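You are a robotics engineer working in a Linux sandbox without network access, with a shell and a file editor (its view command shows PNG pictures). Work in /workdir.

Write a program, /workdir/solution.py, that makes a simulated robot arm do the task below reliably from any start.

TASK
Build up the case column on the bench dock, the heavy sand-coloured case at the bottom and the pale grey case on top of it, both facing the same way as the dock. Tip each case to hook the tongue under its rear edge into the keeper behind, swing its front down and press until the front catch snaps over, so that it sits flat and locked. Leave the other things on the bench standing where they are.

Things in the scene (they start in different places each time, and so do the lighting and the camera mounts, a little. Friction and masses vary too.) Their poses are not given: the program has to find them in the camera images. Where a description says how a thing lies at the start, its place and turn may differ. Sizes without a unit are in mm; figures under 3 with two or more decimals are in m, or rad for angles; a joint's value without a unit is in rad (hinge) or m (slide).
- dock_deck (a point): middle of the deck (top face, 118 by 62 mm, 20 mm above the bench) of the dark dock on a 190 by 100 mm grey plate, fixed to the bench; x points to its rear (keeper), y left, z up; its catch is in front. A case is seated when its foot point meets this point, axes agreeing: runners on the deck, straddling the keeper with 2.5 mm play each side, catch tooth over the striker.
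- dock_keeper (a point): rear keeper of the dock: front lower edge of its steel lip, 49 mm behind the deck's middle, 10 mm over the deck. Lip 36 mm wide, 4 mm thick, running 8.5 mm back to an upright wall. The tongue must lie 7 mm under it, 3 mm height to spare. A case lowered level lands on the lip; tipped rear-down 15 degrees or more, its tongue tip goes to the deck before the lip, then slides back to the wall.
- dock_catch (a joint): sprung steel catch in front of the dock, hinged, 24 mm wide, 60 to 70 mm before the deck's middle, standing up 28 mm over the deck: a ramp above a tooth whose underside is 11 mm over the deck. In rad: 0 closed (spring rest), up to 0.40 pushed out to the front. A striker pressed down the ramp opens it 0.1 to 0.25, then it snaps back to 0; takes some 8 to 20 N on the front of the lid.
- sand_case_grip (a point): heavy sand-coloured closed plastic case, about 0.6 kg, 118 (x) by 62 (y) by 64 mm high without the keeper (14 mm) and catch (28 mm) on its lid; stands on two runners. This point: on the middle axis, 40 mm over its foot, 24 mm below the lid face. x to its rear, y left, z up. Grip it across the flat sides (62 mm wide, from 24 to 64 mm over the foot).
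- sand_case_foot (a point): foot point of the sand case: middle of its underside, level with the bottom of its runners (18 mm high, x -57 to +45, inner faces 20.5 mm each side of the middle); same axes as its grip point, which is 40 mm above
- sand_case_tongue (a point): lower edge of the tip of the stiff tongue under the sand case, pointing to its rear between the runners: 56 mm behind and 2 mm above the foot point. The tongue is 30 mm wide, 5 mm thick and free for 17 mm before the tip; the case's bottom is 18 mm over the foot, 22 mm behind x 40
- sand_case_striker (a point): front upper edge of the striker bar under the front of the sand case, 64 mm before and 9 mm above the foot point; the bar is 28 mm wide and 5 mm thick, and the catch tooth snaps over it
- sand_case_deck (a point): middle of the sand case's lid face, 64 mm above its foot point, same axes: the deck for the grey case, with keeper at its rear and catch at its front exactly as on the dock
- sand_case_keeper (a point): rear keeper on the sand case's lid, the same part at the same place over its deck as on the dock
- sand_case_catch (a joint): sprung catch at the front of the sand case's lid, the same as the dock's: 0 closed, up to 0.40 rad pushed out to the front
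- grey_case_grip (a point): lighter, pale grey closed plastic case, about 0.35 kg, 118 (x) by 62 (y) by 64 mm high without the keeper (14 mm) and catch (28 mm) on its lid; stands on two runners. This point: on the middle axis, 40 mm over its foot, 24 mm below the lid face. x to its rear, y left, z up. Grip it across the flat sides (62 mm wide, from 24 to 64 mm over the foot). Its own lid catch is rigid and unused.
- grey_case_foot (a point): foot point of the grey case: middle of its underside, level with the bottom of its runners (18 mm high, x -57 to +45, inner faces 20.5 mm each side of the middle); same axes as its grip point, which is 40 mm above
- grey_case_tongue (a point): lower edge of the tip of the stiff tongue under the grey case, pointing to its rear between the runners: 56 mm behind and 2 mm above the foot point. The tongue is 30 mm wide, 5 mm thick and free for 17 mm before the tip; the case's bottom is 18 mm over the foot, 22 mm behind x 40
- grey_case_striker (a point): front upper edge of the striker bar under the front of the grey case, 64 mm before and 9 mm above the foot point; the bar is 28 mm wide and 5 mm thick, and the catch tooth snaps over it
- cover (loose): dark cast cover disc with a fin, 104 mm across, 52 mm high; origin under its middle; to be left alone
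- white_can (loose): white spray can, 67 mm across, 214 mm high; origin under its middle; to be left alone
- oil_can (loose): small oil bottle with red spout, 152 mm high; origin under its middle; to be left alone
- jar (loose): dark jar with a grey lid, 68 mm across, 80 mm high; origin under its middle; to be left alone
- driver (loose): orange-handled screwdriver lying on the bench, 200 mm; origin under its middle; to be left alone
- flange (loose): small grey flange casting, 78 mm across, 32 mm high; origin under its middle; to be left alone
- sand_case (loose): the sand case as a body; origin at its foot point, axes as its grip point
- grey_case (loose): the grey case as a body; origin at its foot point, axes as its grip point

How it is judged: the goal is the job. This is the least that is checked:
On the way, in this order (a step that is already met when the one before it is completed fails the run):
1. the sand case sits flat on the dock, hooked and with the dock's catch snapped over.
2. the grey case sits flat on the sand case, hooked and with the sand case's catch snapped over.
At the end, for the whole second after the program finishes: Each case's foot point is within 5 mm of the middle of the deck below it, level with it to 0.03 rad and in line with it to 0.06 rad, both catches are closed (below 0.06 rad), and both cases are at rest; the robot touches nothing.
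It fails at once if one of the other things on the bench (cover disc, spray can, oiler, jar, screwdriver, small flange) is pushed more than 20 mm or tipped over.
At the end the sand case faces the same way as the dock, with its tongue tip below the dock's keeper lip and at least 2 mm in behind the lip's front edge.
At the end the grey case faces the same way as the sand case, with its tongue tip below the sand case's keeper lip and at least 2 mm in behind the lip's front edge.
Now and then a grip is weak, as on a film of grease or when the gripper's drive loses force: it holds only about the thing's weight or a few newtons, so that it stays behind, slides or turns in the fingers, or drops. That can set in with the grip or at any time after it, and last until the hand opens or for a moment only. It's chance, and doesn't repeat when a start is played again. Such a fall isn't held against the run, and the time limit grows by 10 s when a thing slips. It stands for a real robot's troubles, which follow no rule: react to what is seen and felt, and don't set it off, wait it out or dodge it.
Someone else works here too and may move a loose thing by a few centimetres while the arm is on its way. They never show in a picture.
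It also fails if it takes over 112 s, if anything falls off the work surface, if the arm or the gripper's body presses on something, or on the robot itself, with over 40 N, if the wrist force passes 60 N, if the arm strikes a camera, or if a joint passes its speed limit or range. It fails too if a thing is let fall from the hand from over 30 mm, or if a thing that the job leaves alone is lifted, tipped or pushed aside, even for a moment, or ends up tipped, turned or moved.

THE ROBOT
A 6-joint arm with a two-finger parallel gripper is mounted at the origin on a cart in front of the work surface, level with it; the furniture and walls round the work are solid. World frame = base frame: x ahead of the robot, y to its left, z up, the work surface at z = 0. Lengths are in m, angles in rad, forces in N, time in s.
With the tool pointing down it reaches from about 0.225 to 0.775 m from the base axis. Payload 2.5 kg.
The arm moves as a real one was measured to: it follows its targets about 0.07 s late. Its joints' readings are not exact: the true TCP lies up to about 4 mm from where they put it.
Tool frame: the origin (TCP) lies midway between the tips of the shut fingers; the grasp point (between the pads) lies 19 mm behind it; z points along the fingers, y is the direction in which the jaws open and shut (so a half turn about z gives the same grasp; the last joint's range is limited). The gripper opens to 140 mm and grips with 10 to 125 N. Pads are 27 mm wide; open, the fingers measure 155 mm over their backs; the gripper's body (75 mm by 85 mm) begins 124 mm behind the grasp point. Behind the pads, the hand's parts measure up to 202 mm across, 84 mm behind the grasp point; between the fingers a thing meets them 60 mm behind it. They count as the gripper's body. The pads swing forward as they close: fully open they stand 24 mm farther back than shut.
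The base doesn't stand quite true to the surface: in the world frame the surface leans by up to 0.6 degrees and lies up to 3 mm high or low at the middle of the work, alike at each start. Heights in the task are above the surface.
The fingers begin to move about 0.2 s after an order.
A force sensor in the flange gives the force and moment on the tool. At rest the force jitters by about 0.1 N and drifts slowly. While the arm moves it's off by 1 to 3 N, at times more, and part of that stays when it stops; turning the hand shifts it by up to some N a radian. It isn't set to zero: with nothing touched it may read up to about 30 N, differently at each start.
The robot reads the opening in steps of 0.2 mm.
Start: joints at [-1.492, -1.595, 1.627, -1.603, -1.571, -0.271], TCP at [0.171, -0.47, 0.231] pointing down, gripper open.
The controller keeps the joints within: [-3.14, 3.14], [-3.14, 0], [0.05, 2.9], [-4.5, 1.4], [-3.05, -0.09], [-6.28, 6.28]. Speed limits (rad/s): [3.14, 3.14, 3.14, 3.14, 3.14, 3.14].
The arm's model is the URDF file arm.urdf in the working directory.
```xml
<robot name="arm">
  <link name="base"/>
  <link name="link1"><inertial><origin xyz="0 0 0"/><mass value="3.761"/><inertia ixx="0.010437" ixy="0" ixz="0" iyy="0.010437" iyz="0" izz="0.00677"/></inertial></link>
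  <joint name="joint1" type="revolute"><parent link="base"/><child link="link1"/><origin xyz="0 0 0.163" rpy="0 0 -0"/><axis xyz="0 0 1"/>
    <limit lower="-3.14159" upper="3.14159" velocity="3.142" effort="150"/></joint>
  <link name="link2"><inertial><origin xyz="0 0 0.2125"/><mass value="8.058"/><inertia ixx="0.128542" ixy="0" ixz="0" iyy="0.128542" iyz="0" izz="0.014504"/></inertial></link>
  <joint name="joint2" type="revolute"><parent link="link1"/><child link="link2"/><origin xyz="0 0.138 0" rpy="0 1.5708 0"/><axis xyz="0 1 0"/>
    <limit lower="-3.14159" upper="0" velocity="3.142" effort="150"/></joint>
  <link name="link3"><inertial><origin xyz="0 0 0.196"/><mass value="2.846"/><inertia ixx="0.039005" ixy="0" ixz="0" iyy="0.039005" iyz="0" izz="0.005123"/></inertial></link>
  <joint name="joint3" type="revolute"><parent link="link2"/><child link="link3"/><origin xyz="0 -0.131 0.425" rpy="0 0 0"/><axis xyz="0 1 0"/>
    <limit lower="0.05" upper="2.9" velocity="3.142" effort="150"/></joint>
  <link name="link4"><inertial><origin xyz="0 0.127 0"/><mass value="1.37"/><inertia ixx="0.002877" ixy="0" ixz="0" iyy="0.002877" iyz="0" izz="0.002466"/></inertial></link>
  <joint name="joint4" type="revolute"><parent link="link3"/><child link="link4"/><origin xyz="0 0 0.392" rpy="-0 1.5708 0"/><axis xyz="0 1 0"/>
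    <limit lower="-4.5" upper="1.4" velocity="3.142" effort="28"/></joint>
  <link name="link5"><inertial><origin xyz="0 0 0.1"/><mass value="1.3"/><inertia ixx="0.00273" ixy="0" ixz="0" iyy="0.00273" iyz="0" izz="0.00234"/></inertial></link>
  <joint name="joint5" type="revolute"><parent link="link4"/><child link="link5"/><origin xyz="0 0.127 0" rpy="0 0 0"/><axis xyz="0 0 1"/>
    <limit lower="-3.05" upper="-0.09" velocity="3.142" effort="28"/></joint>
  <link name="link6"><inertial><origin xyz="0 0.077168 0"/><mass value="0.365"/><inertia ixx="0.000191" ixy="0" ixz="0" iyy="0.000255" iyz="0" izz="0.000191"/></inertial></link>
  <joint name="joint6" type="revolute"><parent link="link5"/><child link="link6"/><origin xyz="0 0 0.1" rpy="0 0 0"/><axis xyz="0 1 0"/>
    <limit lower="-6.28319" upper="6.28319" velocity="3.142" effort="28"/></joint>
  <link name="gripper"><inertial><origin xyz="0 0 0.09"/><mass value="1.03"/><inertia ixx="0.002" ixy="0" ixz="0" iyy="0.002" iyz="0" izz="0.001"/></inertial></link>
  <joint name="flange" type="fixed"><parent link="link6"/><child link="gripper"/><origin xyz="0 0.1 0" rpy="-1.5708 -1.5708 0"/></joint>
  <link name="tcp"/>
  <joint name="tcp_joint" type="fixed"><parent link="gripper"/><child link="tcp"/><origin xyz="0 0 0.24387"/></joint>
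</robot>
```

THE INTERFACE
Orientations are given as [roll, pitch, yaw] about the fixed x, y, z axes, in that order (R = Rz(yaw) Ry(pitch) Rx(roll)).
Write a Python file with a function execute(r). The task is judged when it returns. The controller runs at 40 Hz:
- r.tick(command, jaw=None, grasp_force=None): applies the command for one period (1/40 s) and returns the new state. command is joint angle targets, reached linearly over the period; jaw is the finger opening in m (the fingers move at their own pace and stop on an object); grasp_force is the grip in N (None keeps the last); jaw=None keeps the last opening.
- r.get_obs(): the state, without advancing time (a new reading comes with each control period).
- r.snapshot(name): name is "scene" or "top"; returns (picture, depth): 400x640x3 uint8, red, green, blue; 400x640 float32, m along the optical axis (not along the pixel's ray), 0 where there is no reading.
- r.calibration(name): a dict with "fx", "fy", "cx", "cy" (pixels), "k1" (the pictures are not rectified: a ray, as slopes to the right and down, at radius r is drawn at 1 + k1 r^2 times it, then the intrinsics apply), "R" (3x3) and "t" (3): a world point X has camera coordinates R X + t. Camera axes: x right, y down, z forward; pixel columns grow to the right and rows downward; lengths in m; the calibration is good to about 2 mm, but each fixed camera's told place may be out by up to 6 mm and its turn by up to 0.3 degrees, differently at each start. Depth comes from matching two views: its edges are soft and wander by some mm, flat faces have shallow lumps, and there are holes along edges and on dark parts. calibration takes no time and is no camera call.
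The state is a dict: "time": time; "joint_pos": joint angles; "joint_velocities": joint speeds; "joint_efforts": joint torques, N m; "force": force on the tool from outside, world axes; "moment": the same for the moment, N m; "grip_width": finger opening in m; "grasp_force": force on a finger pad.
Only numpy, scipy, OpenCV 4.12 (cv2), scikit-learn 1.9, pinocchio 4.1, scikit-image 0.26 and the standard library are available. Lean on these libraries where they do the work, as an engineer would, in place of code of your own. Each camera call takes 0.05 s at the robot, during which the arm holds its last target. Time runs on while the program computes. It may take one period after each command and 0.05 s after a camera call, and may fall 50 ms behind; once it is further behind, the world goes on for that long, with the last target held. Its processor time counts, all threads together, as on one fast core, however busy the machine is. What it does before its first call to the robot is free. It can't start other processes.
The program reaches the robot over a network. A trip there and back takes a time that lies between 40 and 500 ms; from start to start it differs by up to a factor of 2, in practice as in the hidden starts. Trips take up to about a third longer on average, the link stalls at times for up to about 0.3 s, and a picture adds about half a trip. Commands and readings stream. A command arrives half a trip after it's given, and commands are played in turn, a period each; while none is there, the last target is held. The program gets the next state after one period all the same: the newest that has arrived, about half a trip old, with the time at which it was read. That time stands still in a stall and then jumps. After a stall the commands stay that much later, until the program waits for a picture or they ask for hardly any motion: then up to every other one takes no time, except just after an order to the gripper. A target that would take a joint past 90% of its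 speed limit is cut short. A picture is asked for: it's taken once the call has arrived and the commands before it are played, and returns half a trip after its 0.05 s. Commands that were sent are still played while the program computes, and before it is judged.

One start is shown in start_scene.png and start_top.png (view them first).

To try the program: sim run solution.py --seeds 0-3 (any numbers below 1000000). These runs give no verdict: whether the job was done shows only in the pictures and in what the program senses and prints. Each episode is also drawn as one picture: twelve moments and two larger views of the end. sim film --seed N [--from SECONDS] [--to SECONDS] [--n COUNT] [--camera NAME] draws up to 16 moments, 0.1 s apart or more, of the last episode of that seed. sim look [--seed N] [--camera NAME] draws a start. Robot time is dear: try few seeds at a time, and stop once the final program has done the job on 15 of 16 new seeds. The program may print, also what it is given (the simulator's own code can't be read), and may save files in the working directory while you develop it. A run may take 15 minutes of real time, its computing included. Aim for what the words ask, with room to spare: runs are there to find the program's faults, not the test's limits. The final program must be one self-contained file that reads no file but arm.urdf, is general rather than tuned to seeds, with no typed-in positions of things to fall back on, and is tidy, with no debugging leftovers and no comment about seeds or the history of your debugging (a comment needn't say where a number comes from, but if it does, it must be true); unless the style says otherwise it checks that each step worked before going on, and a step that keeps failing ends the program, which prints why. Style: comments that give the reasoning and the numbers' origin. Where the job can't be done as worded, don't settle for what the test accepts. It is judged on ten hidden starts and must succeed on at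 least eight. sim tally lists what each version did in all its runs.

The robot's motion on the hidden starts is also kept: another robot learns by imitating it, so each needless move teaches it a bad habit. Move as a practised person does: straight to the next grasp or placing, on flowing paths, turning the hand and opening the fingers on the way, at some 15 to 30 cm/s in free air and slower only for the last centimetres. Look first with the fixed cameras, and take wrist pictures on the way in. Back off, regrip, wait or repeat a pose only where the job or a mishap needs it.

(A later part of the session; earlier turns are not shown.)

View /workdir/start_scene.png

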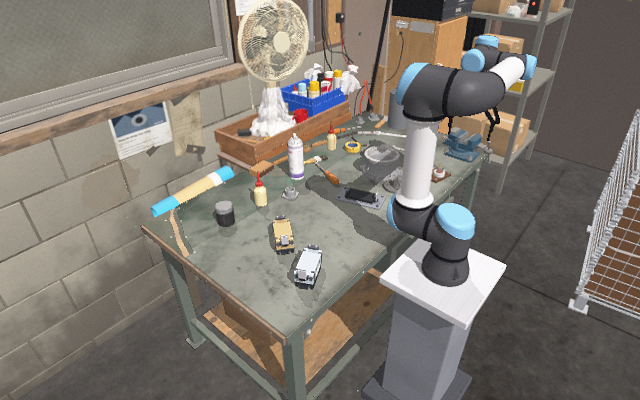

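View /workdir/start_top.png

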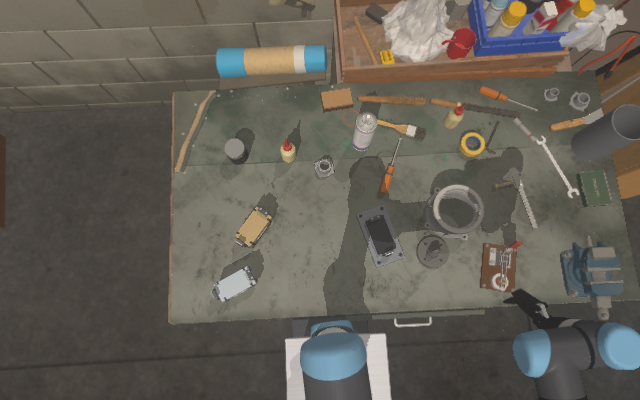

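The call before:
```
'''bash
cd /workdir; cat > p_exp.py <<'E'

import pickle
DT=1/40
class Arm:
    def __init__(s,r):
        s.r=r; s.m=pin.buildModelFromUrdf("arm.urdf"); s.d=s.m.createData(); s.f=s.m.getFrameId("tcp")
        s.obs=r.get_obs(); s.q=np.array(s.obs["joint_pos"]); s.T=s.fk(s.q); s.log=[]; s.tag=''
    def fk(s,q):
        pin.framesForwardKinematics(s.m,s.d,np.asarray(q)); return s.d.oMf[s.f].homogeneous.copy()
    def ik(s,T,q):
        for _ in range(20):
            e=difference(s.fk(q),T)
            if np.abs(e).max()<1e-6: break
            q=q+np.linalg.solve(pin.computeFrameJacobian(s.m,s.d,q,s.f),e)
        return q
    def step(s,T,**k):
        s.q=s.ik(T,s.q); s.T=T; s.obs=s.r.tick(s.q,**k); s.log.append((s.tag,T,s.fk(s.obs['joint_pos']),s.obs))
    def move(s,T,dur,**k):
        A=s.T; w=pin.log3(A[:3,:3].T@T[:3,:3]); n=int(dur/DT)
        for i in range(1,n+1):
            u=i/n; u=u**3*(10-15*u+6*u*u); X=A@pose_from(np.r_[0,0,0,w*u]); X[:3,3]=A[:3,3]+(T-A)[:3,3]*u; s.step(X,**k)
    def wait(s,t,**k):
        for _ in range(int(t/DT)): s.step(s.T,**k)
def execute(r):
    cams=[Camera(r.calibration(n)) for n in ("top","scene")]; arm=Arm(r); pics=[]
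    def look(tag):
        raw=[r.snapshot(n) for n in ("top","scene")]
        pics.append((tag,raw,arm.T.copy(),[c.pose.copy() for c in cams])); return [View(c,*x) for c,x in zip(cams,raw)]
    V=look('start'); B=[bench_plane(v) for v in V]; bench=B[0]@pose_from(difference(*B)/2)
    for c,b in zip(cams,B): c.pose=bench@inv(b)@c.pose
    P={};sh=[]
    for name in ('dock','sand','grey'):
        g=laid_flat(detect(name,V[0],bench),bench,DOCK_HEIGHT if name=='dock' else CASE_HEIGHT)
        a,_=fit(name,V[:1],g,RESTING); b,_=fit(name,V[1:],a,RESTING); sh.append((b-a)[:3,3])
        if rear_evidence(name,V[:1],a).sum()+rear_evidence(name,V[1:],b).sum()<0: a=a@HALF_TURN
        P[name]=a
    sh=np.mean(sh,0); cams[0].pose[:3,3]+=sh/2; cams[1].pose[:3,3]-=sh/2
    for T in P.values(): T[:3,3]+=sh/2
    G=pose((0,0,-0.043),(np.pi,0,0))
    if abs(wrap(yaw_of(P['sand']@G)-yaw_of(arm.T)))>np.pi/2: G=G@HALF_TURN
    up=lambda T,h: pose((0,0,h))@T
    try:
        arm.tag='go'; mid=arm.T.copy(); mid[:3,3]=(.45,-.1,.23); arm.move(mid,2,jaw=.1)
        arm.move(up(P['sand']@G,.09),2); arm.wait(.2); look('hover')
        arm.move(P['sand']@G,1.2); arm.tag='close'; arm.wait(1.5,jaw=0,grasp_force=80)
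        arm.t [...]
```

View /workdir/pics/m.png

```text
seed 1: ran (37.22 s, 0.32 s of it while the program computed)
  peaks (forces smoothed over 0.04 s; joint_speed as a share of its limit): {'wrist_N': 11.47, 'joint_speed': 0.67}
  printed:
    held [ 1.11022302e-16  0.00000000e+00 -5.55111512e-17 -1.83247269e-17
     -5.39941235e-17  2.33712557e-18] [0, 0]
    z -0.0032
    x 0.062000000000000347
seed 1 drawn, picture: /workdir/pics/film_5_1.png
1 run
216 close 7.283 [ 55.02 218.38 -18.  ] [ 55.  218.5  -5.9] -0.0 [-9.48 -7.45  0.8 ] [-0.05  0.57  0.  ] 100.0 0
219 close 7.342 [ 55.02 218.38 -18.  ] [ 54.93 218.45 -10.7 ] -0.0 [-9.57 -6.52  1.24] [-0.05  0.58 -0.  ] 100.0 0
222 close 7.458 [ 55.02 218.38 -18.  ] [ 54.89 218.39 -16.46] -0.0 [-9.59 -6.79  1.35] [-0.05  0.58 -0.01] 100.0 0
225 close 7.533 [ 55.02 218.38 -18.  ] [ 54.88 218.39 -17.84] -0.0 [-9.7  -6.51  0.86] [-0.05  0.57 -0.  ] 100.0 0
228 close 7.608 [ 55.02 218.38 -18.  ] [ 54.94 218.37 -18.1 ] -0.0 [-9.58 -6.34  1.58] [-0.04  0.57 -0.01] 100.0 0
231 close 7.683 [ 55.02 218.38 -18.  ] [ 54.99 218.38 -18.04] -0.0 [-9.48 -6.86  1.82] [-0.05  0.58  0.01] 100.0 0
234 close 7.692 [ 55.02 218.38 -18.  ] [ 55.   218.37 -18.04] -0.0 [-9.57 -6.66  1.36] [-0.04  0.57 -0.01] 100.0 0
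237 close 7.767 [ 55.02 218.38 -18.  ] [ 55.02 218.38 -18.01] -0.0 [-9.38 -6.54  1.48] [-0.05  0.57 -0.  ] 92.1 0
240 close 7.883 [ 55.02 218.38 -18.  ] [ 55.51 217.88 -17.64] 0.0 [-7.76 -8.26  3.06] [-0.58  0.13  0.02] 63.1 1
243 close 7.983 [ 55.02 218.38 -18.  ] [ 55.62 218.27 -17.37] 0.1 [-8.68 -7.77  7.45] [-0.    0.52 -0.01] 60.6 83
246 close 8.042 [ 55.02 218.38 -18.  ] [ 55.61 218.27 -17.37] 0.1 [-8.67 -7.93  7.87] [-0.01  0.53 -0.01] 60.6 83
249 close 8.117 [ 55.02 218.38 -18.  ] [ 55.6  218.25 -17.42] 0.1 [-9.4  -7.25  7.49] [-0.16  0.39 -0.06] 60.4 84
252 close 8.192 [ 55.02 218.38 -18.  ] [ 55.59 218.24 -17.42] 0.1 [-8.08 -7.5   1.54] [-0.32  0.09  0.02] 60.8 68
255 close 8.283 [ 55.02 218.38 -18.  ] [ 55.51 218.25 -17.57] 0.1 [-8.54 -6.91  4.69] [-0.23  0.15 -0.02] 61.2 48
258 close 8.325 [ 55.02 218.38 -18.  ] [ 55.52 218.24 -17.57] 0.1 [-8.42 -6.91  4.96] [-0.23  0.15 -0.02] 61.2 48
261 close 8.425 [ 55.02 218.38 -18.  ] [ 55.51 218.25 -17.57] 0.1 [-8.79 -7.28  4.79] [-0.24  0.16 -0.02] 61.2 48
264 close 8.492 [ 55.02 218.38 -18.  ] [ 55.51 218.25 -17.56] 0.1 [-8.28 -6.99  4.79] [-0.24  0.16 -0.02] 61.2 48
267 close 8.567 [ 55.02 218.38 -18.  ] [ 55.51 218.24 -17.59] 0.1 [-8.83 -7.02  4.84] [-0.23  0.16 -0.03] 61.2 48
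270 close 8.642 [ 55.02 218.38 -18.  ] [ 55.51 218.25 -17.58] 0.1 [-8.67 -7.07  4.99] [-0.24  0.16 -0.02] 61.2 48
273 close 8.717 [ 55.02 218.38 -18.  ] [ 55.52 218.26 -17.56] 0.1 [-8.66 -6.94  4.76] [-0.23  0.17 -0.02] 61.2 48
285 lift 9.025 [ 55.15 218.5   -2.21] [ 55.5  218.25 -17.59] 0.1 [-8.44 -7.02  4.86] [-0.24  0.16 -0.02] 61.2 48
300 lift 9.375 [ 55.79 219.11  73.77] [ 54.58 218.5   -3.78] -0.1 [-10.09  -8.03  -3.36] [-0.22  0.45  0.01] 61.0 33
315 lift 9.783 [ 56.03 219.34 101.99] [ 56.04 219.1   78.17] 0.0 [-9.62 -7.5   2.12] [-0.04  0.57  0.  ] 0.0 0
330 lift 10.15 [ 55.31 208.16 102.19] [ 56.1  219.26 102.1 ] 0.0 [-8.89 -6.89  1.1 ] [-0.04  0.56  0.01] 0.0 0
345 lift 10.467 [ 54.74 160.3  102.49] [ 55.48 211.02 102.13] 0.2 [-8.41 -6.25  1.05] [-0.    0.55 -0.01] 0.0 0
360 lift 10.9 [ 59.2   92.62 101.36] [ 54.82 157.45 102.5 ] 2.3 [-6.73 -6.93  1.52] [-0.12  0.48 -0.01] 0.0 0
375 lift 11.258 [59.82 40.13 99.61] [ 59.21  92.56 101.37] 7.2 [-2.48 -7.13  0.96] [-0.24  0.32 -0.01] 0.0 0
390 lift 11.608 [49.1  11.55 99.46] [60.22 42.72 99.65] 13.1 [-1.6  -4.99 -0.62] [-0.23  0.14 -0.01] 0.0 0
405 lift 12.025 [40.71  0.78 99.95] [48.64 10.68 99.43] 17.1 [ 1.04 -2.78 -0.42] [-0.11  0.02  0.  ] 0.0 0
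420 lift 12.392 [40. -0. 98.] [40.65  0.69 99.94] 18.0 [ 0.27 -1.21 -0.83] [-0.03  0.02 -0.01] 0.0 0
435 lift 12.775 [40.   -0.   58.99] [40.12 -0.05 96.08] 18.0 [-0.38 -0.58  0.52] [-0.01  0.03 -0.01] 0.0 0
450 lift 13.158 [40.   -0.   25.64] [40.   -0.   52.23] 18.0 [-0.94 -0.55 -0.29] [-0.02 -0.01 -0.01] 0.0 0
465 lift 14.383 [40.01 -0.   24.99] [40.  0. 25.] 18.0 [ 0.09 -0.63 -0.27] [-0.01 -0.   -0.01] 0.0 0
480 lift 14.725 [40.03 -0.   24.97] [39.93 -0.01 25.07] 18.7 [-0.1  -0.56 -0.62] [ 0.02 -0.02 -0.01] 0.0 0
495 lift 16.017 [40. -0. 25.] [39.99 -0.   24.99] 26.0 [-0.06 -1.2  -1.59] [-0.01 -0.24 -0.02] 0.0 0
510 lift 16.35 [40.05 -0.   24.96] [40.13 -0.01 24.83] 25.6 [ 0.25 -1.31 -1.8 ] [ 0.01 -0.32 -0.02] 0.0 0
525 lift 16.733 [40.08 -0.   23.42] [39.78  0.01 25.14] 18.5 [-0.51 -0.76 -0.03] [ 0.    0.08 -0.01] 0.0 0
540 lift 17.133 [40.68 -0.   11.35] [40.13  0.   22.61] 18.0 [-0.38 -0.38  0.33] [-0.    0.01 -0.  ] 0.0 0
555 lift 17.517 [41. -0.  5.] [40.74  0.02 10.  ] 18.0 [ 0.27 -1.06 -0.54] [-0.01  0.   -0.01] 0.0 0
570 lift 17.825 [41. -0.  5.] [40.96  0.02  5.  ] 18.0 [ 0.05 -0.1  -0.42] [-0.01  0.   -0.  ] 0.0 0
579 down 18.117 [41.   0.   4.7] [41.   -0.01  5.01] 18.0 [ 0.21 -0.35 -0.15] [-0.   -0.   -0.01] 0.0 0
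582 down 18.183 [41.   0.   4.4] [41.    0.01  4.99] 18.0 [-0.14 -0.09  0.14] [-0.01 -0.    0.  ] 0.0 0
585 down 18.258 [41.   0.   4.1] [41.01  0.    4.99] 18.0 [ 0.22 -0.23 -0.26] [-0.   -0.01 -0.01] 0.0 0
588 down 18.317 [41.   0.   3.8] [41.02 -0.02  5.02] 18.0 [-0.15 -0.1  -0.18] [ 0.  0. -0.] 0.0 0
591 down 18.383 [41.   0.   3.5] [41.01 -0.01  4.92] 18.0 [0.01 0.26 0.11] [-0.    0.   -0.01] 0.0 0
594 down 18.483 [41.   0.   3.2] [41.   -0.01  4.54] 18.0 [-0.26 -0.27 -0.12] [-0.   -0.01 -0.  ] 0.0 0
597 down 18.567 [41.   0.   2.9] [41.    0.01  4.2 ] 18.0 [-0.43 -0.25  0.14] [-0.    0.01 -0.01] 0.0 0
600 down 18.608 [41.   0.   2.6] [41.    0.    4.03] 18.0 [ 0.02 -0.24 -0.45] [-0.01  0.    0.  ] 0.0 0
603 down 18.717 [41.   0.   2.3] [40.99  0.    3.6 ] 18.0 [ 0.12 -0.61 -0.25] [-0.01  0.   -0.01] 0.0 0
606 down 18.783 [41.  0.  2.] [40.99 -0.01  3.33] 18.0 [-0.31 -0.51 -0.36] [-0.   -0.   -0.01] 0.0 0
609 down 18.858 [41.   0.   1.7] [41.    0.    3.04] 18.0 [-0.06 -1.01 -0.11] [-0.01  0.   -0.01] 0.0 0
612 down 18.933 [41.   0.   1.4] [41.01 -0.    2.74] 18.0 [-0.15 -1.07  0.13] [-0.02 -0.   -0.02] 0.0 0
615 down 19.017 [41.   0.   1.1] [40.99 -0.    2.4 ] 18.0 [-0.04 -1.22 -0.37] [-0.02 -0.   -0.01] 0.0 0
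618 down 19.05 [41.   0.   0.8] [41.   -0.01  2.27] 18.0 [ 0.2  -0.88 -0.44] [-0.01 -0.01 -0.02] 0.0 0
621 down 19.125 [41.   0.   0.5] [41.01  0.01  1.97] 18.0 [-0.61 -1.4  -0.56] [-0.02  0.   -0.02] 0.0 0
624 down 19.242 [41.   0.   0.2] [41.  -0.   1.5] 18.0 [ 0.13 -0.94 -0.03] [-0.02 -0.01 -0.02] 0.0 0
627 down 19.317 [41.   0.  -0.1] [41.    0.01  1.19] 18.0 [ 0.4  -1.28 -0.26] [-0.01 -0.   -0.02] 0.0 0
630 down 19.392 [41.   0.  -0.4] [41.01  0.    0.88] 18.0 [ 0.39 -1.39 -0.56] [-0.01  0.   -0.01] 0.0 0
633 down 19.4 [41.   0.  -0.7] [40.99  0.    0.87] 18.0 [ 0.46 -1.39 -0.44] [-0.02 -0.01 -0.02] 0.0 0
636 down 19.475 [41.  0. -1.] [41.   -0.02  0.57] 18.0 [ 0.29 -1.15 -0.46] [-0.02 -0.   -0.03] 0.0 0
639 down 19.608 [41.   0.  -1.3] [40.99  0.01  0.04] 18.0 [-0.12 -1.25 -0.27] [-0.01  0.   -0.02] 0.0 0
642 down 19.692 [41.   0.  -1.6] [41.02  0.01 -0.21] 18.0 [-0.38 -1.42  0.11] [-0.01  0.   -0.02] 0.0 0
645 down 19.75 [41.   0.  -1.9] [41.01  0.01 -0.46] 18.0 [-0.4  -1.36 -0.37] [-0.01  0.   -0.02] 0.0 0
648 down 19.825 [41.   0.  -2.2] [41.   -0.01 -0.77] 18.0 [-0.28 -1.37 -0.38] [-0.01 -0.   -0.02] 0.0 0
651 down 19.917 [41.   0.  -2.5] [41.01  0.02 -1.15] 18.0 [-0.22 -1.36 -0.21] [-0.02  0.   -0.02] 0.0 0
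654 down 19.983 [41.   0.  -2.8] [41.    0.   -1.39] 18.0 [-0.31 -1.03 -0.28] [-0.01  0.   -0.02] 0.0 0
657 down 20.05 [41.   0.  -3.1] [41.01  0.01 -1.65] 18.0 [-0.52 -1.11 -0.47] [-0.02  0.01 -0.02] 0.0 0
660 down 20.108 [41.   0.  -3.4] [41.    0.01 -1.9 ] 18.0 [-0.19 -1.09 -0.54] [-0.01  0.01 -0.02] 0.0 0
663 down 20.183 [41.   0.  -3.7] [41.   -0.01 -2.2 ] 18.0 [-0.34 -1.3  -0.58] [-0.01  0.   -0.02] 0.0 0
666 down 20.275 [41.  0. -4.] [41.01 -0.01 -2.57] 18.0 [-0.2 -0.8 -0.4] [-0.01  0.01 -0.01] 0.0 0
669 down 20.367 [41.   0.  -4.3] [41.01  0.01 -2.93] 18.0 [-0.23 -1.19 -0.68] [-0.01  0.02 -0.01] 0.0 0
672 down 20.433 [41.   0.  -4.6] [41.01 -0.01 -3.18] 18.0 [-0.12 -0.85 -0.99] [-0.01  0.   -0.01] 0.0 0
675 down 20.508 [41.   0.  -4.9] [41.02 -0.01 -3.48] 18.0 [ 0.2  -1.05 -0.69] [-0.    0.   -0.01] 0.0 0
678 held 20.592 [41.  0. -5.] [40.99  0.01 -3.85] 18.0 [-0.08 -1.48 -0.19] [-0.02 -0.   -0.03] 0.0 0
681 held 20.667 [41.  0. -5.] [40.99  0.01 -4.13] 18.0 [ 0.01 -1.39 -0.56] [-0.01 -0.   -0.01] 0.0 0
684 held 20.733 [41.  0. -5.] [41.   -0.   -4.41] 18.0 [-0.28 -1.44  0.18] [-0.02 -0.   -0.02] 0.0 0
687 held 20.783 [41.  0. -5.] [40.99  0.   -4.59] 18.0 [-0.36 -1.77 -0.03] [-0.02 -0.   -0.02] 0.0 0
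690 held 20.875 [41.  0. -5.] [41.    0.   -4.94] 18.0 [-0.5  -1.56 -0.63] [-0.01 -0.   -0.02] 0.0 0
693 held 20.967 [41.  0. -5.] [40.98  0.   -5.03] 18.0 [ 0.   -1.32 -0.28] [-0.02  0.   -0.02] 0.0 0
696 held 21.033 [41.  0. -5.] [40.99  0.02 -5.01] 18.0 [-0.49 -1.2  -0.4 ] [-0.01 -0.   -0.02] 0.0 0
699 held 21.1 [41.  0. -5.] [41.01  0.01 -4.99] 18.0 [-0.38 -1.45 -0.27] [-0.01  0.01 -0.03] 0.0 0
702 held 21.175 [41.    0.   -4.77] [40.99 -0.   -5.01] 18.0 [ 0.03 -1.18 -0.35] [-0.01  0.   -0.01] 0.0 0
705 held 21.208 [41.   -0.   -3.95] [41.01 -0.02 -4.99] 18.0 [-0.27 -1.44  0.01] [-0.02 -0.   -0.02] 0.0 0
708 held 21.342 [41.    0.   -3.28] [40.98 -0.01 -5.02] 18.0 [-0.52 -1.28 -0.57] [-0.02  0.   -0.03] 0.0 0
711 held 21.417 [41.  -0.  -3.2] [40.98  0.01 -4.99] 18.0 [-0.12 -1.37 -0.16] [-0.02 -0.   -0.01] 0.0 0
714 held 21.475 [41.  -0.  -3.2] [40.95  0.04 -4.74] 18.0 [-0.15 -1.04 -0.28] [-0.01 -0.01 -0.02] 0.0 0
717 held 21.567 [41.  -0.  -3.2] [40.98  0.01 -3.81] 18.0 [-0.18 -1.42 -0.29] [-0.01  0.   -0.01] 0.0 0
720 held 21.642 [41.  -0.  -3.2] [41.04 -0.02 -3.25] 18.0 [ 0.24 -0.94 -0.06] [-0.01  0.01 -0.02] 0.0 0
723 held 21.717 [41.  -0.  -3.2] [41.04 -0.03 -3.18] 18.0 [-0.18 -1.11 -0.66] [-0.01  0.01 -0.01] 0.0 0
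726 held 21.775 [41.  -0.  -3.2] [41.01 -0.01 -3.19] 18.0 [-0.03 -1.21 -0.65] [-0.01 -0.   -0.01] 0.0 0
729 slide 21.858 [41.9  0.  -3.2] [40.99 -0.01 -3.2 ] 18.0 [-0.05 -0.67 -0.24] [-0.01  0.   -0.02] 0.0 0
732 slide 21.942 [42.8  0.  -3.2] [41.   -0.01 -3.21] 18.0 [-0.14 -1.29 -0.4 ] [-0.01  0.01 -0.01] 0.0 0
735 slide 22.017 [43.7  0.  -3.2] [41.02 -0.02 -3.18] 18.0 [-0.07 -0.92 -0.64] [-0.01 -0.   -0.02] 0.0 0
738 slide 22.075 [44.6  0.  -3.2] [41.08  0.02 -3.21] 18.0 [-0.14 -1.06 -0.35] [-0.01  0.03 -0.01] 0.0 0
741 slide 22.133 [45.5  0.  -3.2] [41.58  0.03 -3.19] 18.0 [ 0.02 -0.78 -0.74] [-0.01  0.01 -0.02] 0.0 0
744 slide 22.225 [46.4  0.  -3.2] [42.69  0.01 -3.21] 18.0 [ 0.11 -1.31 -0.35] [-0.01  0.01 -0.02] 0.0 0
747 slide 22.292 [47.3  0.  -3.2] [43.49  0.01 -3.21] 18.0 [-0.09 -1.09 -0.19] [-0.01  0.01 -0.01] 0.0 0
750 slide 22.375 [48.2  0.  -3.2] [44.5   0.01 -3.2 ] 18.0 [-0.5  -1.16 -0.22] [-0.01 -0.01 -0.01] 0.0 0
753 slide 22.467 [49.1  0.  -3.2] [45.6   0.   -3.19] 18.0 [-0.52 -0.77 -0.15] [-0.01  0.01 -0.01] 0.0 0
756 slide 22.533 [50.   0.  -3.2] [46.39  0.01 -3.2 ] 18.0 [-0.47 -0.5  -0.26] [-0.01  0.   -0.01] 0.0 0
759 slide 22.608 [50.9  0.  -3.2] [47.28  0.   -3.22] 18.0 [-0.29 -0.4  -0.09] [-0.   -0.01 -0.01] 0.0 0
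762 slide 22.683 [51.8  0.  -3.2] [48.12  0.01 -3.19] 18.0 [-0.36 -0.7  -0.11] [-0.01  0.   -0.01] 0.0 0
765 slide 22.767 [52.3  0.  -3.2] [49.1  -0.02 -3.19] 18.0 [-0.12 -0.72 -0.19] [-0.01 -0.   -0.01] 0.0 0
768 slide 22.817 [52.6  0.  -3.2] [49.59 -0.01 -3.19] 18.0 [-0.09 -0.95 -0.24] [-0.01 -0.01 -0.01] 0.0 0
771 slide 22.908 [52.9  0.  -3.2] [50.41 -0.01 -3.18] 18.0 [ 0.06 -0.5  -0.28] [-0.   -0.   -0.01] 0.0 0
774 slide 22.975 [53.2  0.  -3.2] [51.19 -0.   -3.2 ] 18.0 [-0.21 -0.69 -0.51] [-0.01 -0.01 -0.01] 0.0 0
777 slide 23.05 [53.5  0.  -3.2] [52.01  0.   -3.2 ] 18.0 [-0.34  0.14 -0.52] [-0.   -0.01 -0.  ] 0.0 0
780 slide 23.117 [53.8  0.  -3.2] [52.36  0.01 -3.23] 18.0 [-0.31 -0.35 -0.2 ] [-0.   -0.   -0.01] 0.0 0
783 slide 23.208 [54.1  0.  -3.2] [52.74 -0.   -3.2 ] 18.0 [-0.14 -0.16 -0.29] [-0.  0. -0.] 0.0 0
786 slide 23.292 [54.4  0.  -3.2] [53.06 -0.01 -3.21] 18.0 [-0.08 -0.54 -0.11] [-0.01  0.01 -0.01] 0.0 0
789 slide 23.367 [54.7  0.  -3.2] [53.38 -0.   -3.18] 18.0 [-0.36 -0.8  -0.24] [-0.    0.01 -0.01] 0.0 0
792 slide 23.417 [55.   0.  -3.2] [53.57 -0.01 -3.19] 18.0 [-0.15 -0.55 -0.19] [-0.   -0.   -0.01] 0.0 0
795 slide 23.458 [55.3  0.  -3.2] [53.74  0.01 -3.19] 18.0 [-0.31 -0.34 -0.38] [-0.    0.01 -0.01] 0.0 0
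798 slide 23.575 [55.6  0.  -3.2] [54.2  -0.01 -3.2 ] 18.0 [-0.01 -0.44 -0.28] [-0.   -0.01  0.  ] 0.0 0
801 slide 23.658 [55.9  0.  -3.2] [54.55  0.   -3.19] 18.0 [-0.32 -0.96 -0.46] [-0.    0.   -0.01] 0.0 0
804 slide 23.683 [56.2  0.  -3.2] [54.63 -0.   -3.21] 18.0 [-0.2  -0.22 -0.67] [-0.01  0.   -0.02] 0.0 0
807 slide 23.75 [56.5  0.  -3.2] [54.91  0.   -3.18] 18.0 [-0.17 -0.44 -0.52] [-0.01  0.   -0.01] 0.0 0
810 slide 23.875 [56.8  0.  -3.2] [55.4  -0.   -3.19] 18.0 [-0.03 -0.58 -0.33] [-0.    0.   -0.01] 0.0 0
813 slide 23.967 [57.1  0.  -3.2] [55.76  0.01 -3.2 ] 18.0 [ 0.32 -0.31 -0.41] [ 0.    0.01 -0.01] 0.0 0
816 slide 24.042 [57.4  0.  -3.2] [56.07  0.01 -3.21] 18.0 [-0.09 -0.51 -0.76] [-0.01  0.01 -0.01] 0.0 0
819 slide 24.108 [57.7  0.  -3.2] [56.33 -0.   -3.19] 18.0 [-0.33 -0.65 -0.96] [-0.    0.01 -0.01] 0.0 0
822 slide 24.183 [58.   0.  -3.2] [56.63 -0.01 -3.2 ] 18.0 [-0.51 -0.59 -0.38] [-0.01  0.01 -0.01] 0.0 0
825 slide 24.242 [58.3  0.  -3.2] [56.87 -0.02 -3.2 ] 18.0 [-0.58 -0.81 -0.45] [-0.01  0.   -0.01] 0.0 0
828 slide 24.333 [58.6  0.  -3.2] [57.24  0.01 -3.2 ] 18.0 [-0.44 -0.66 -0.5 ] [-0.01  0.01 -0.01] 0.0 0
831 slide 24.417 [58.9  0.  -3.2] [57.56  0.   -3.21] 18.0 [-0.46 -0.37 -0.64] [-0.    0.01 -0.  ] 0.0 0
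834 slide 24.483 [59.2  0.  -3.2] [57.82 -0.   -3.22] 18.0 [-0.24 -0.45 -0.8 ] [-0.01  0.01 -0.02] 0.0 0
837 slide 24.517 [59.5  0.  -3.2] [57.97  0.01 -3.2 ] 18.0 [-0.3  -0.22 -0.98] [-0.    0.01 -0.01] 0.0 0
840 slide 24.6 [59.8  0.  -3.2] [58.3   0.   -3.18] 18.0 [-0.46 -0.55 -0.84] [-0.    0.01 -0.01] 0.0 0
843 slide 24.717 [60.1  0.  -3.2] [58.77 -0.01 -3.19] 18.0 [-0.17 -0.09 -0.58] [-0.01  0.01 -0.01] 0.0 0
846 slide 24.775 [60.4  0.  -3.2] [58.99  0.01 -3.21] 18.0 [ 0.05 -0.68 -0.49] [ 0.    0.01 -0.01] 0.0 0
849 slide 24.858 [60.7  0.  -3.2] [59.28  0.01 -3.2 ] 18.0 [-0.4  -0.94 -0.23] [-0.01  0.   -0.02] 0.0 0
852 slide 24.933 [61.   0.  -3.2] [59.57 -0.01 -3.2 ] 18.0 [-0.25 -0.48 -0.65] [-0.01  0.01 -0.  ] 0.0 0
855 slide 25.0 [61.3  0.  -3.2] [59.82 -0.02 -3.2 ] 18.0 [-0.09 -0.9  -0.56] [-0.01  0.01 -0.  ] 0.0 0
858 slide 25.083 [61.6  0.  -3.2] [60.18 -0.01 -3.18] 18.0 [ 0.38 -0.54 -0.47] [-0.01  0.   -0.01] 0.0 0
861 slide 25.167 [61.9  0.  -3.2] [60.5   0.01 -3.2 ] 18.0 [-0.14 -0.69 -0.3 ] [ 0.  0. -0.] 0.0 0
864 held2 25.2 [62.   0.  -3.2] [60.65  0.01 -3.2 ] 18.0 [-0.05 -0.65 -0.36] [-0.01 -0.   -0.  ] 0.0 0
867 held2 25.267 [62.   0.  -3.2] [60.9   0.01 -3.21] 18.0 [-0.02 -0.81 -0.17] [ 0.    0.01 -0.01] 0.0 0
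870 held2 25.383 [62.   0.  -3.2] [61.37 -0.   -3.2 ] 18.0 [-0.17 -0.61 -0.54] [-0.01  0.01 -0.01] 0.0 0
873 held2 25.425 [62.   0.  -3.2] [61.53 -0.   -3.2 ] 18.0 [-0.38 -0.31 -0.28] [-0.    0.   -0.01] 0.0 0
876 held2 25.542 [62.   0.  -3.2] [61.96 -0.01 -3.2 ] 18.0 [-0.16 -0.79 -0.76] [-0.01 -0.01 -0.01] 0.0 0
879 held2 25.592 [62.   0.  -3.2] [61.98  0.01 -3.23] 18.0 [-0.25 -0.37 -0.52] [-0.    0.   -0.01] 0.0 0
882 held2 25.683 [62.   0.  -3.2] [62.   -0.01 -3.22] 18.0 [-0.24 -0.66 -0.51] [-0.01  0.01 -0.01] 0.0 0
885 held2 25.767 [62.   0.  -3.2] [61.99  0.01 -3.2 ] 18.0 [ 0.01 -0.41 -0.38] [ 0.    0.   -0.01] 0.0 0
888 held2 25.825 [61.74  0.   -3.2 ] [62.    0.02 -3.19] 18.0 [-0.08 -0.82 -0.54] [-0.01  0.01 -0.01] 0.0 0
891 held2 25.9 [60.83 -0.   -3.2 ] [62.    0.02 -3.19] 18.0 [-0.07 -0.52 -0.38] [-0.01  0.01 -0.01] 0.0 0
894 held2 25.942 [60.09  0.   -3.2 ] [62.   -0.01 -3.18] 18.0 [-0.01 -0.56 -0.27] [-0. -0. -0.] 0.0 0
897 held2 26.05 [60.  -0.  -3.2] [62.01  0.   -3.2 ] 18.0 [ 0.2  -0.63 -0.54] [-0.01  0.01 -0.  ] 0.0 0
900 held2 26.117 [60.  -0.  -3.2] [61.92 -0.04 -3.19] 18.0 [ 0.08 -0.69 -0.67] [-0.01 -0.01 -0.01] 0.0 0
903 held2 26.217 [60.  -0.  -3.2] [61.09 -0.01 -3.22] 18.0 [ 0.08 -0.34 -0.71] [ 0.    0.03 -0.  ] 0.0 0
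906 swing 27.108 [60.   0.  -3.2] [60.   -0.   -3.21] 18.0 [ 0.18 -0.86 -0.78] [-0.01 -0.   -0.  ] 0.0 0
909 swing 27.183 [60.  -0.  -3.2] [60.    0.   -3.22] 18.0 [ 0.19 -0.79 -0.9 ] [-0.  0. -0.] 0.0 0
912 swing 27.258 [60.   0.  -3.2] [59.99 -0.   -3.2 ] 18.0 [ 0.03 -0.89 -1.03] [-0.    0.   -0.01] 0.0 0
915 swing 27.3 [60.   0.  -3.2] [60.    0.01 -3.2 ] 18.0 [ 0.39 -0.64 -0.9 ] [-0.01  0.   -0.01] 0.0 0
918 swing 27.408 [60.   0.  -3.2] [60.08  0.02 -3.27] 17.7 [ 0.04 -0.26 -0.74] [ 0.01  0.02 -0.  ] 0.0 0
921 swing 27.475 [60.   0.  -3.2] [60.03 -0.   -3.25] 17.4 [ 0.21 -0.71 -0.64] [-0.01  0.01 -0.01] 0.0 0
924 swing 27.558 [60.   0.  -3.2] [60.01 -0.01 -3.23] 17.0 [ 0.28 -0.92 -0.67] [ 0.    0.04 -0.01] 0.0 0
927 swing 27.625 [60.   0.  -3.2] [60.   -0.   -3.24] 16.6 [ 0.15 -0.85 -0.24] [-0.01  0.05 -0.02] 0.0 0
930 swing 27.7 [60.  -0.  -3.2] [60.    0.01 -3.21] 16.1 [ 0.32 -0.99 -0.14] [-0.01  0.05 -0.01] 0.0 0
933 swing 27.742 [60.   0.  -3.2] [60.    0.01 -3.2 ] 15.9 [-0.25 -0.71  0.45] [-0.01  0.07 -0.01] 0.0 0
936 swing 27.8 [60.   0.  -3.2] [60.   0.  -3.2] 15.5 [-0.01 -0.63 -0.18] [-0.    0.07 -0.01] 0.0 0
939 swing 27.875 [60.   0.  -3.2] [60.01  0.01 -3.2 ] 15.1 [ 0.   -0.47 -0.58] [-0.    0.09 -0.01] 0.0 0
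942 swing 27.942 [60.   0.  -3.2] [60.01 -0.   -3.19] 14.7 [ 0.26 -0.24 -0.13] [-0.01  0.11 -0.  ] 0.0 0
945 swing 28.075 [60.   0.  -3.2] [60.01  0.01 -3.2 ] 13.9 [ 0.57 -1.09  0.02] [-0.01  0.13 -0.01] 0.0 0
948 swing 28.15 [60.   0.  -3.2] [60.01 -0.01 -3.19] 13.4 [ 0.7  -0.49  0.1 ] [-0.02  0.15 -0.01] 0.0 0
951 swing 28.217 [60.   0.  -3.2] [60.   0.  -3.2] 13.0 [ 0.56 -0.33 -0.24] [-0.    0.16 -0.01] 0.0 0
954 swing 28.292 [60.   0.  -3.2] [60.01 -0.01 -3.2 ] 12.6 [ 0.49 -1.49  0.3 ] [-0.02  0.18 -0.01] 0.0 0
957 swing 28.35 [60.    0.   -3.18] [60.01  0.01 -3.21] 12.2 [ 0.53 -1.16  0.26] [-0.02  0.19 -0.01] 0.0 0
960 swing 28.45 [60.    0.   -3.09] [59.96  0.01 -3.21] 11.6 [-0.19 -1.21  0.36] [-0.01  0.22 -0.02] 0.0 0
963 swing 28.517 [60. -0. -3.] [60.01 -0.   -3.2 ] 11.3 [ 0.18 -1.36  0.72] [-0.02  0.21 -0.01] 0.0 0
966 swing 28.592 [60.    0.   -2.92] [60.02 -0.01 -3.19] 10.8 [-0.01 -0.96  0.49] [-0.01  0.24 -0.01] 0.0 0
969 swing 28.683 [60.    0.   -2.83] [60.    0.   -3.19] 10.3 [-0.11 -0.33 -0.1 ] [-0.01  0.25 -0.01] 0.0 0
972 swing 28.725 [60.    0.   -2.74] [60.    0.01 -3.15] 10.1 [-0.54 -0.56  0.01] [-0.01  0.26 -0.01] 0.0 0
975 swing 28.833 [60.    0.   -2.65] [59.99 -0.01 -3.03] 9.4 [-0.01 -0.63  0.11] [-0.01  0.29 -0.01] 0.0 0
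978 swing 28.867 [60.   -0.   -2.57] [60.   -0.01 -2.97] 9.2 [-0.01 -0.8   0.38] [-0.02  0.29 -0.01] 0.0 0
981 swing 28.925 [60.    0.   -2.48] [60.    0.   -2.92] 8.9 [-0.15 -0.49  0.27] [-0.01  0.31 -0.  ] 0.0 0
984 swing 29.042 [60.    0.   -2.39] [60.01 -0.01 -2.77] 8.2 [ 0.34 -0.52  0.55] [-0.01  0.32 -0.  ] 0.0 0
987 swing 29.108 [60.  -0.  -2.3] [60.01  0.   -2.68] 7.8 [ 0.45 -0.42  0.18] [-0.01  0.33 -0.01] 0.0 0
990 swing 29.175 [60.    0.   -2.21] [60.   -0.   -2.63] 7.4 [-0.24 -0.36  0.73] [-0.01  0.35 -0.  ] 0.0 0
993 swing 29.258 [60.    0.   -2.13] [60.   -0.01 -2.52] 6.9 [-0.39 -0.63  0.53] [-0.02  0.36 -0.01] 0.0 0
996 swing 29.358 [60.    0.   -2.04] [60.01 -0.   -2.4 ] 6.3 [-0.46 -1.01  0.84] [-0.02  0.39 -0.01] 0.0 0
999 swing 29.417 [60.    0.   -1.95] [60.    0.01 -2.34] 5.9 [-0.39 -0.58  0.74] [-0.02  0.41 -0.01] 0.0 0
1002 swing 29.492 [60.    0.   -1.87] [60.   -0.01 -2.25] 5.5 [-0.29 -0.72  1.09] [-0.02  0.4  -0.01] 0.0 0
1005 swing 29.567 [60.   -0.   -1.78] [60.   -0.01 -2.16] 5.0 [ 0.15 -0.89  1.19] [-0.02  0.42 -0.01] 0.0 0
1008 swing 29.658 [60.    0.   -1.69] [60.01 -0.01 -2.06] 4.5 [ 0.07 -0.94  1.03] [-0.02  0.45 -0.01] 0.0 0
1011 swing 29.708 [60.   0.  -1.6] [59.99 -0.01 -2.01] 4.2 [-0.08 -1.05  1.29] [-0.02  0.45 -0.02] 0.0 0
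1014 swing 29.783 [60.    0.   -1.52] [60.01  0.02 -1.92] 3.7 [-0.87 -0.74  0.96] [-0.03  0.48 -0.02] 0.0 0
1017 swing 29.85 [60.    0.   -1.43] [59.99 -0.01 -1.84] 3.3 [-0.31 -0.98  0.93] [-0.02  0.49 -0.01] 0.0 0
1020 swing 29.917 [60.    0.   -1.34] [60.    0.01 -1.77] 2.9 [-0.66 -1.26  1.3 ] [-0.02  0.5  -0.01] 0.0 0
1023 swing 30.025 [60.   -0.   -1.26] [60.01  0.01 -1.63] 2.3 [-0.98 -1.22  1.39] [-0.02  0.52 -0.01] 0.0 0
1026 swing 30.1 [60.    0.   -1.17] [59.99 -0.01 -1.55] 1.8 [-1.27 -0.56  1.53] [-0.02  0.54 -0.01] 0.0 0
1029 swing 30.175 [60.    0.   -1.08] [59.98  0.   -1.47] 1.4 [-0.77 -0.24  1.29] [-0.01  0.55 -0.01] 0.0 0
1032 held3 30.258 [60.    0.   -1.03] [60.02 -0.03 -1.35] 0.9 [-0.79 -0.39  1.2 ] [-0.02  0.56 -0.01] 0.0 0
1035 held3 30.3 [60.    0.   -1.03] [60.01  0.01 -1.32] 0.7 [-0.56 -0.37  1.33] [-0.02  0.59 -0.  ] 0.0 0
1038 held3 30.367 [60.    0.   -1.03] [59.99 -0.01 -1.25] 0.3 [-0.34 -0.58  1.59] [-0.02  0.59 -0.01] 0.0 0
1041 held3 30.467 [60.    0.   -1.03] [60.    0.01 -1.14] -0.3 [ 0.06 -0.39  1.31] [-0.02  0.61  0.  ] 0.0 0
1044 held3 30.558 [60.    0.   -1.03] [59.93 -0.   -1.05] -0.8 [-0.95 -0.43  1.39] [-0.02  0.68 -0.01] 0.0 0
1047 held3 30.608 [60.    0.   -1.03] [59.92 -0.01 -1.02] -0.9 [-0.67 -0.09  1.62] [-0.01  0.65 -0.01] 0.0 0
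1050 held3 30.7 [60.    0.   -1.03] [59.98 -0.02 -1.01] -0.9 [-0.38 -0.16  1.21] [-0.02  0.64 -0.  ] 0.0 0
1053 held3 30.783 [60.    0.   -1.03] [60.    0.   -1.02] -0.9 [-0.43 -0.12  1.55] [-0.02  0.63 -0.  ] 0.0 0
1056 open 31.633 [60.    0.   -1.03] [60.    0.   -1.03] -0.9 [-0.49 -0.17  1.67] [-0.02  0.63 -0.01] 0.0 0
1059 open 31.7 [60.    0.   -1.03] [59.99  0.01 -1.03] -0.9 [-0.78 -0.49  1.63] [-0.02  0.63 -0.  ] 0.0 0
1062 open 31.808 [60.    0.   -1.03] [60.   -0.   -1.04] -0.9 [-0.44 -0.34  1.14] [-0.03  0.63 -0.  ] 0.0 0
1065 open 31.867 [60.    0.   -1.03] [60.01  0.01 -1.02] -0.9 [-0.55 -0.21  1.57] [-0.01  0.63 -0.  ] 0.0 0
1068 open 31.942 [60.    0.   -1.03] [60.   -0.01 -1.03] -0.9 [-0.58 -0.5   1.24] [-0.02  0.64 -0.  ] 0.0 0
1071 open 32.017 [60.    0.   -1.03] [60.   -0.   -1.03] -0.9 [-0.52 -0.15  1.31] [-0.02  0.63 -0.  ] 0.0 0
1074 open 32.108 [60.    0.   -1.03] [59.99  0.   -1.04] -0.9 [-0.55 -0.46  1.64] [-0.02  0.63 -0.01] 0.0 0
1077 open 32.175 [60.    0.   -1.03] [60.01 -0.   -1.02] -0.9 [-0.6  -0.22  1.21] [-0.02  0.63 -0.01] 14.1 0
1080 open 32.25 [60.    0.   -1.03] [60.01 -0.   -1.01] -0.9 [-0.81 -0.31  1.46] [-0.02  0.63  0.  ] 32.7 0
1083 open 32.317 [60.    0.   -1.03] [59.99  0.   -1.04] -0.9 [-1.04 -0.54  1.66] [-0.02  0.63 -0.01] 49.4 0
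1086 open 32.4 [60.    0.   -1.03] [59.98 -0.   -1.05] -0.9 [-0.7  -0.51  1.51] [-0.02  0.63 -0.  ] 70.4 0
1089 open 32.467 [60.    0.   -1.03] [60.   -0.   -1.04] -0.9 [-0.67 -0.2   1.75] [-0.02  0.63 -0.  ] 87.0 0
1092 open 32.558 [60.    0.   -1.03] [60.01 -0.02 -1.02] -0.9 [-0.6  -0.41  1.24] [-0.02  0.63  0.  ] 100.0 0
1095 open 32.617 [60.    0.   -1.01] [59.99  0.   -1.04] -0.9 [-0.83 -0.21  1.22] [-0.02  0.63 -0.  ] 100.0 0
1098 open 32.675 [60.01  0.01 -0.  ] [59.99  0.01 -1.03] -0.9 [-0.9  -0.27  1.18] [-0.02  0.63 -0.01] 100.0 0
1101 open 32.775 [60.04  0.04  3.83] [59.99  0.   -1.05] -0.9 [-0.85 -0.06  1.29] [-0.02  0.63 -0.01] 100.0 0
1104 open 32.867 [60.1   0.1  11.39] [60.    0.   -1.03] -0.9 [-0.31 -0.26  1.19] [-0.02  0.63 -0.01] 100.0 0
1107 open 32.917 [60.2   0.19 22.69] [59.99  0.   -1.02] -0.9 [-0.61 -0.54  1.37] [-0.02  0.63 -0.  ] 100.0 0
1110 open 32.992 [60.32  0.31 37.06] [59.94  0.05 -0.54] -0.9 [-1.17 -0.06  1.68] [-0.03  0.64 -0.01] 100.0 0
1113 open 33.092 [60.46  0.44 53.35] [59.82  0.15  2.7 ] -0.9 [-1.81 -1.18 -0.35] [-0.02  0.65 -0.01] 100.0 0
1116 open 33.158 [60.6   0.57 70.14] [59.82  0.25  8.34] -0.9 [-1.3  -0.23  0.85] [-0.03  0.63 -0.02] 100.0 0
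1119 open 33.225 [60.73  0.7  85.94] [59.9   0.29 17.08] -0.9 [-1.2  -0.92  0.98] [-0.02  0.65 -0.  ] 100.0 0
1122 open 33.317 [60.85  0.81 99.4 ] [60.11  0.39 33.44] -0.9 [-1.23 -1.27  0.62] [-0.02  0.64 -0.01] 100.0 0
1125 open 33.383 [ 60.93   0.89 109.49] [60.32  0.45 47.58] -0.9 [-1.98 -1.11  0.06] [-0.02  0.64 -0.02] 100.0 0
1128 open 33.45 [ 60.98   0.94 115.77] [60.54  0.51 62.51] -0.9 [-0.39 -0.6   1.45] [-0.01  0.65 -0.01] 100.0 0
1131 open 33.533 [ 61.01   0.96 118.51] [60.8   0.59 80.73] -0.9 [-2.4   0.13  1.22] [-0.01  0.64 -0.02] 100.0 0
1134 open 33.608 [ 61.01   0.96 118.96] [60.99  0.66 95.18] -0.9 [-1.49 -0.46  2.01] [-0.02  0.64 -0.01] 100.0 0
1137 open 33.683 [ 61.17   1.53 118.96] [ 61.12   0.71 106.55] -0.9 [-0.59 -0.41  2.45] [-0.02  0.64 -0.02] 100.0 0
1140 open 33.733 [ 62.14   5.07 118.92] [ 61.24   0.73 111.8 ] -1.0 [-1.45 -0.59  1.81] [-0.01  0.63 -0.01] 100.0 0
1143 open 33.842 [ 64.43  13.4  118.84] [ 61.19   0.84 118.03] -0.9 [-1.24 -0.05  1.74] [-0.01  0.64 -0.01] 100.0 0
1146 open 33.917 [ 68.24  27.29 118.69] [ 61.15   0.91 119.11] -0.9 [-1.52 -0.74  1.2 ] [-0.03  0.64 -0.01] 100.0 0
1149 open 33.967 [ 73.55  46.6  118.49] [ 61.19   1.26 119.08] -0.9 [-1.31 -1.86  0.6 ] [-0.1   0.67 -0.02] 100.0 0
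1152 open 34.042 [ 80.11  70.5  118.25] [ 61.74   3.61 118.92] -0.9 [-1.85 -2.51  0.46] [-0.17  0.69 -0.03] 100.0 0
1155 open 34.133 [ 87.56  97.63 117.96] [ 64.16  12.31 118.8 ] -0.9 [-1.85 -2.77  0.9 ] [-0.21  0.69 -0.02] 100.0 0
1158 open 34.2 [ 95.44 126.3  117.67] [ 67.3   23.75 118.63] -0.9 [-2.22 -2.77  1.32] [-0.22  0.68 -0.02] 100.0 0
1161 open 34.292 [103.23 154.66 117.37] [ 73.6   46.5  118.42] -0.9 [-2.38 -2.92  1.22] [-0.19  0.68 -0.03] 100.0 0
1164 open 34.358 [110.43 180.89 117.1 ] [ 79.41  67.47 118.23] -0.9 [-1.76 -2.88  1.77] [-0.14  0.67 -0.03] 100.0 0
1167 open 34.433 [116.61 203.39 116.87] [ 86.05  92.   118.06] -0.9 [1.14 6.15 0.8 ] [ 1.12  0.32 -0.01] 100.0 0
1170 open 34.508 [121.44 220.95 116.69] [ 89.92 105.97 117.88] -0.9 [-1.45 -4.93  1.13] [-0.62  0.79 -0.03] 100.0 0
1173 open 34.583 [124.74 232.96 116.56] [ 97.22 132.12 117.58] -0.9 [-1.76 -1.92  2.27] [-0.05  0.63 -0.02] 100.0 0
1176 open 34.642 [126.55 239.56 116.5 ] [103.2  154.1  117.37] -0.9 [-1.13 -0.82  2.44] [ 0.06  0.61 -0.01] 100.0 0
1179 open 34.733 [127.18 241.85 116.47] [111.88 185.9  117.11] -0.9 [-1.33 -0.65  1.01] [ 0.12  0.59 -0.01] 100.0 0
```

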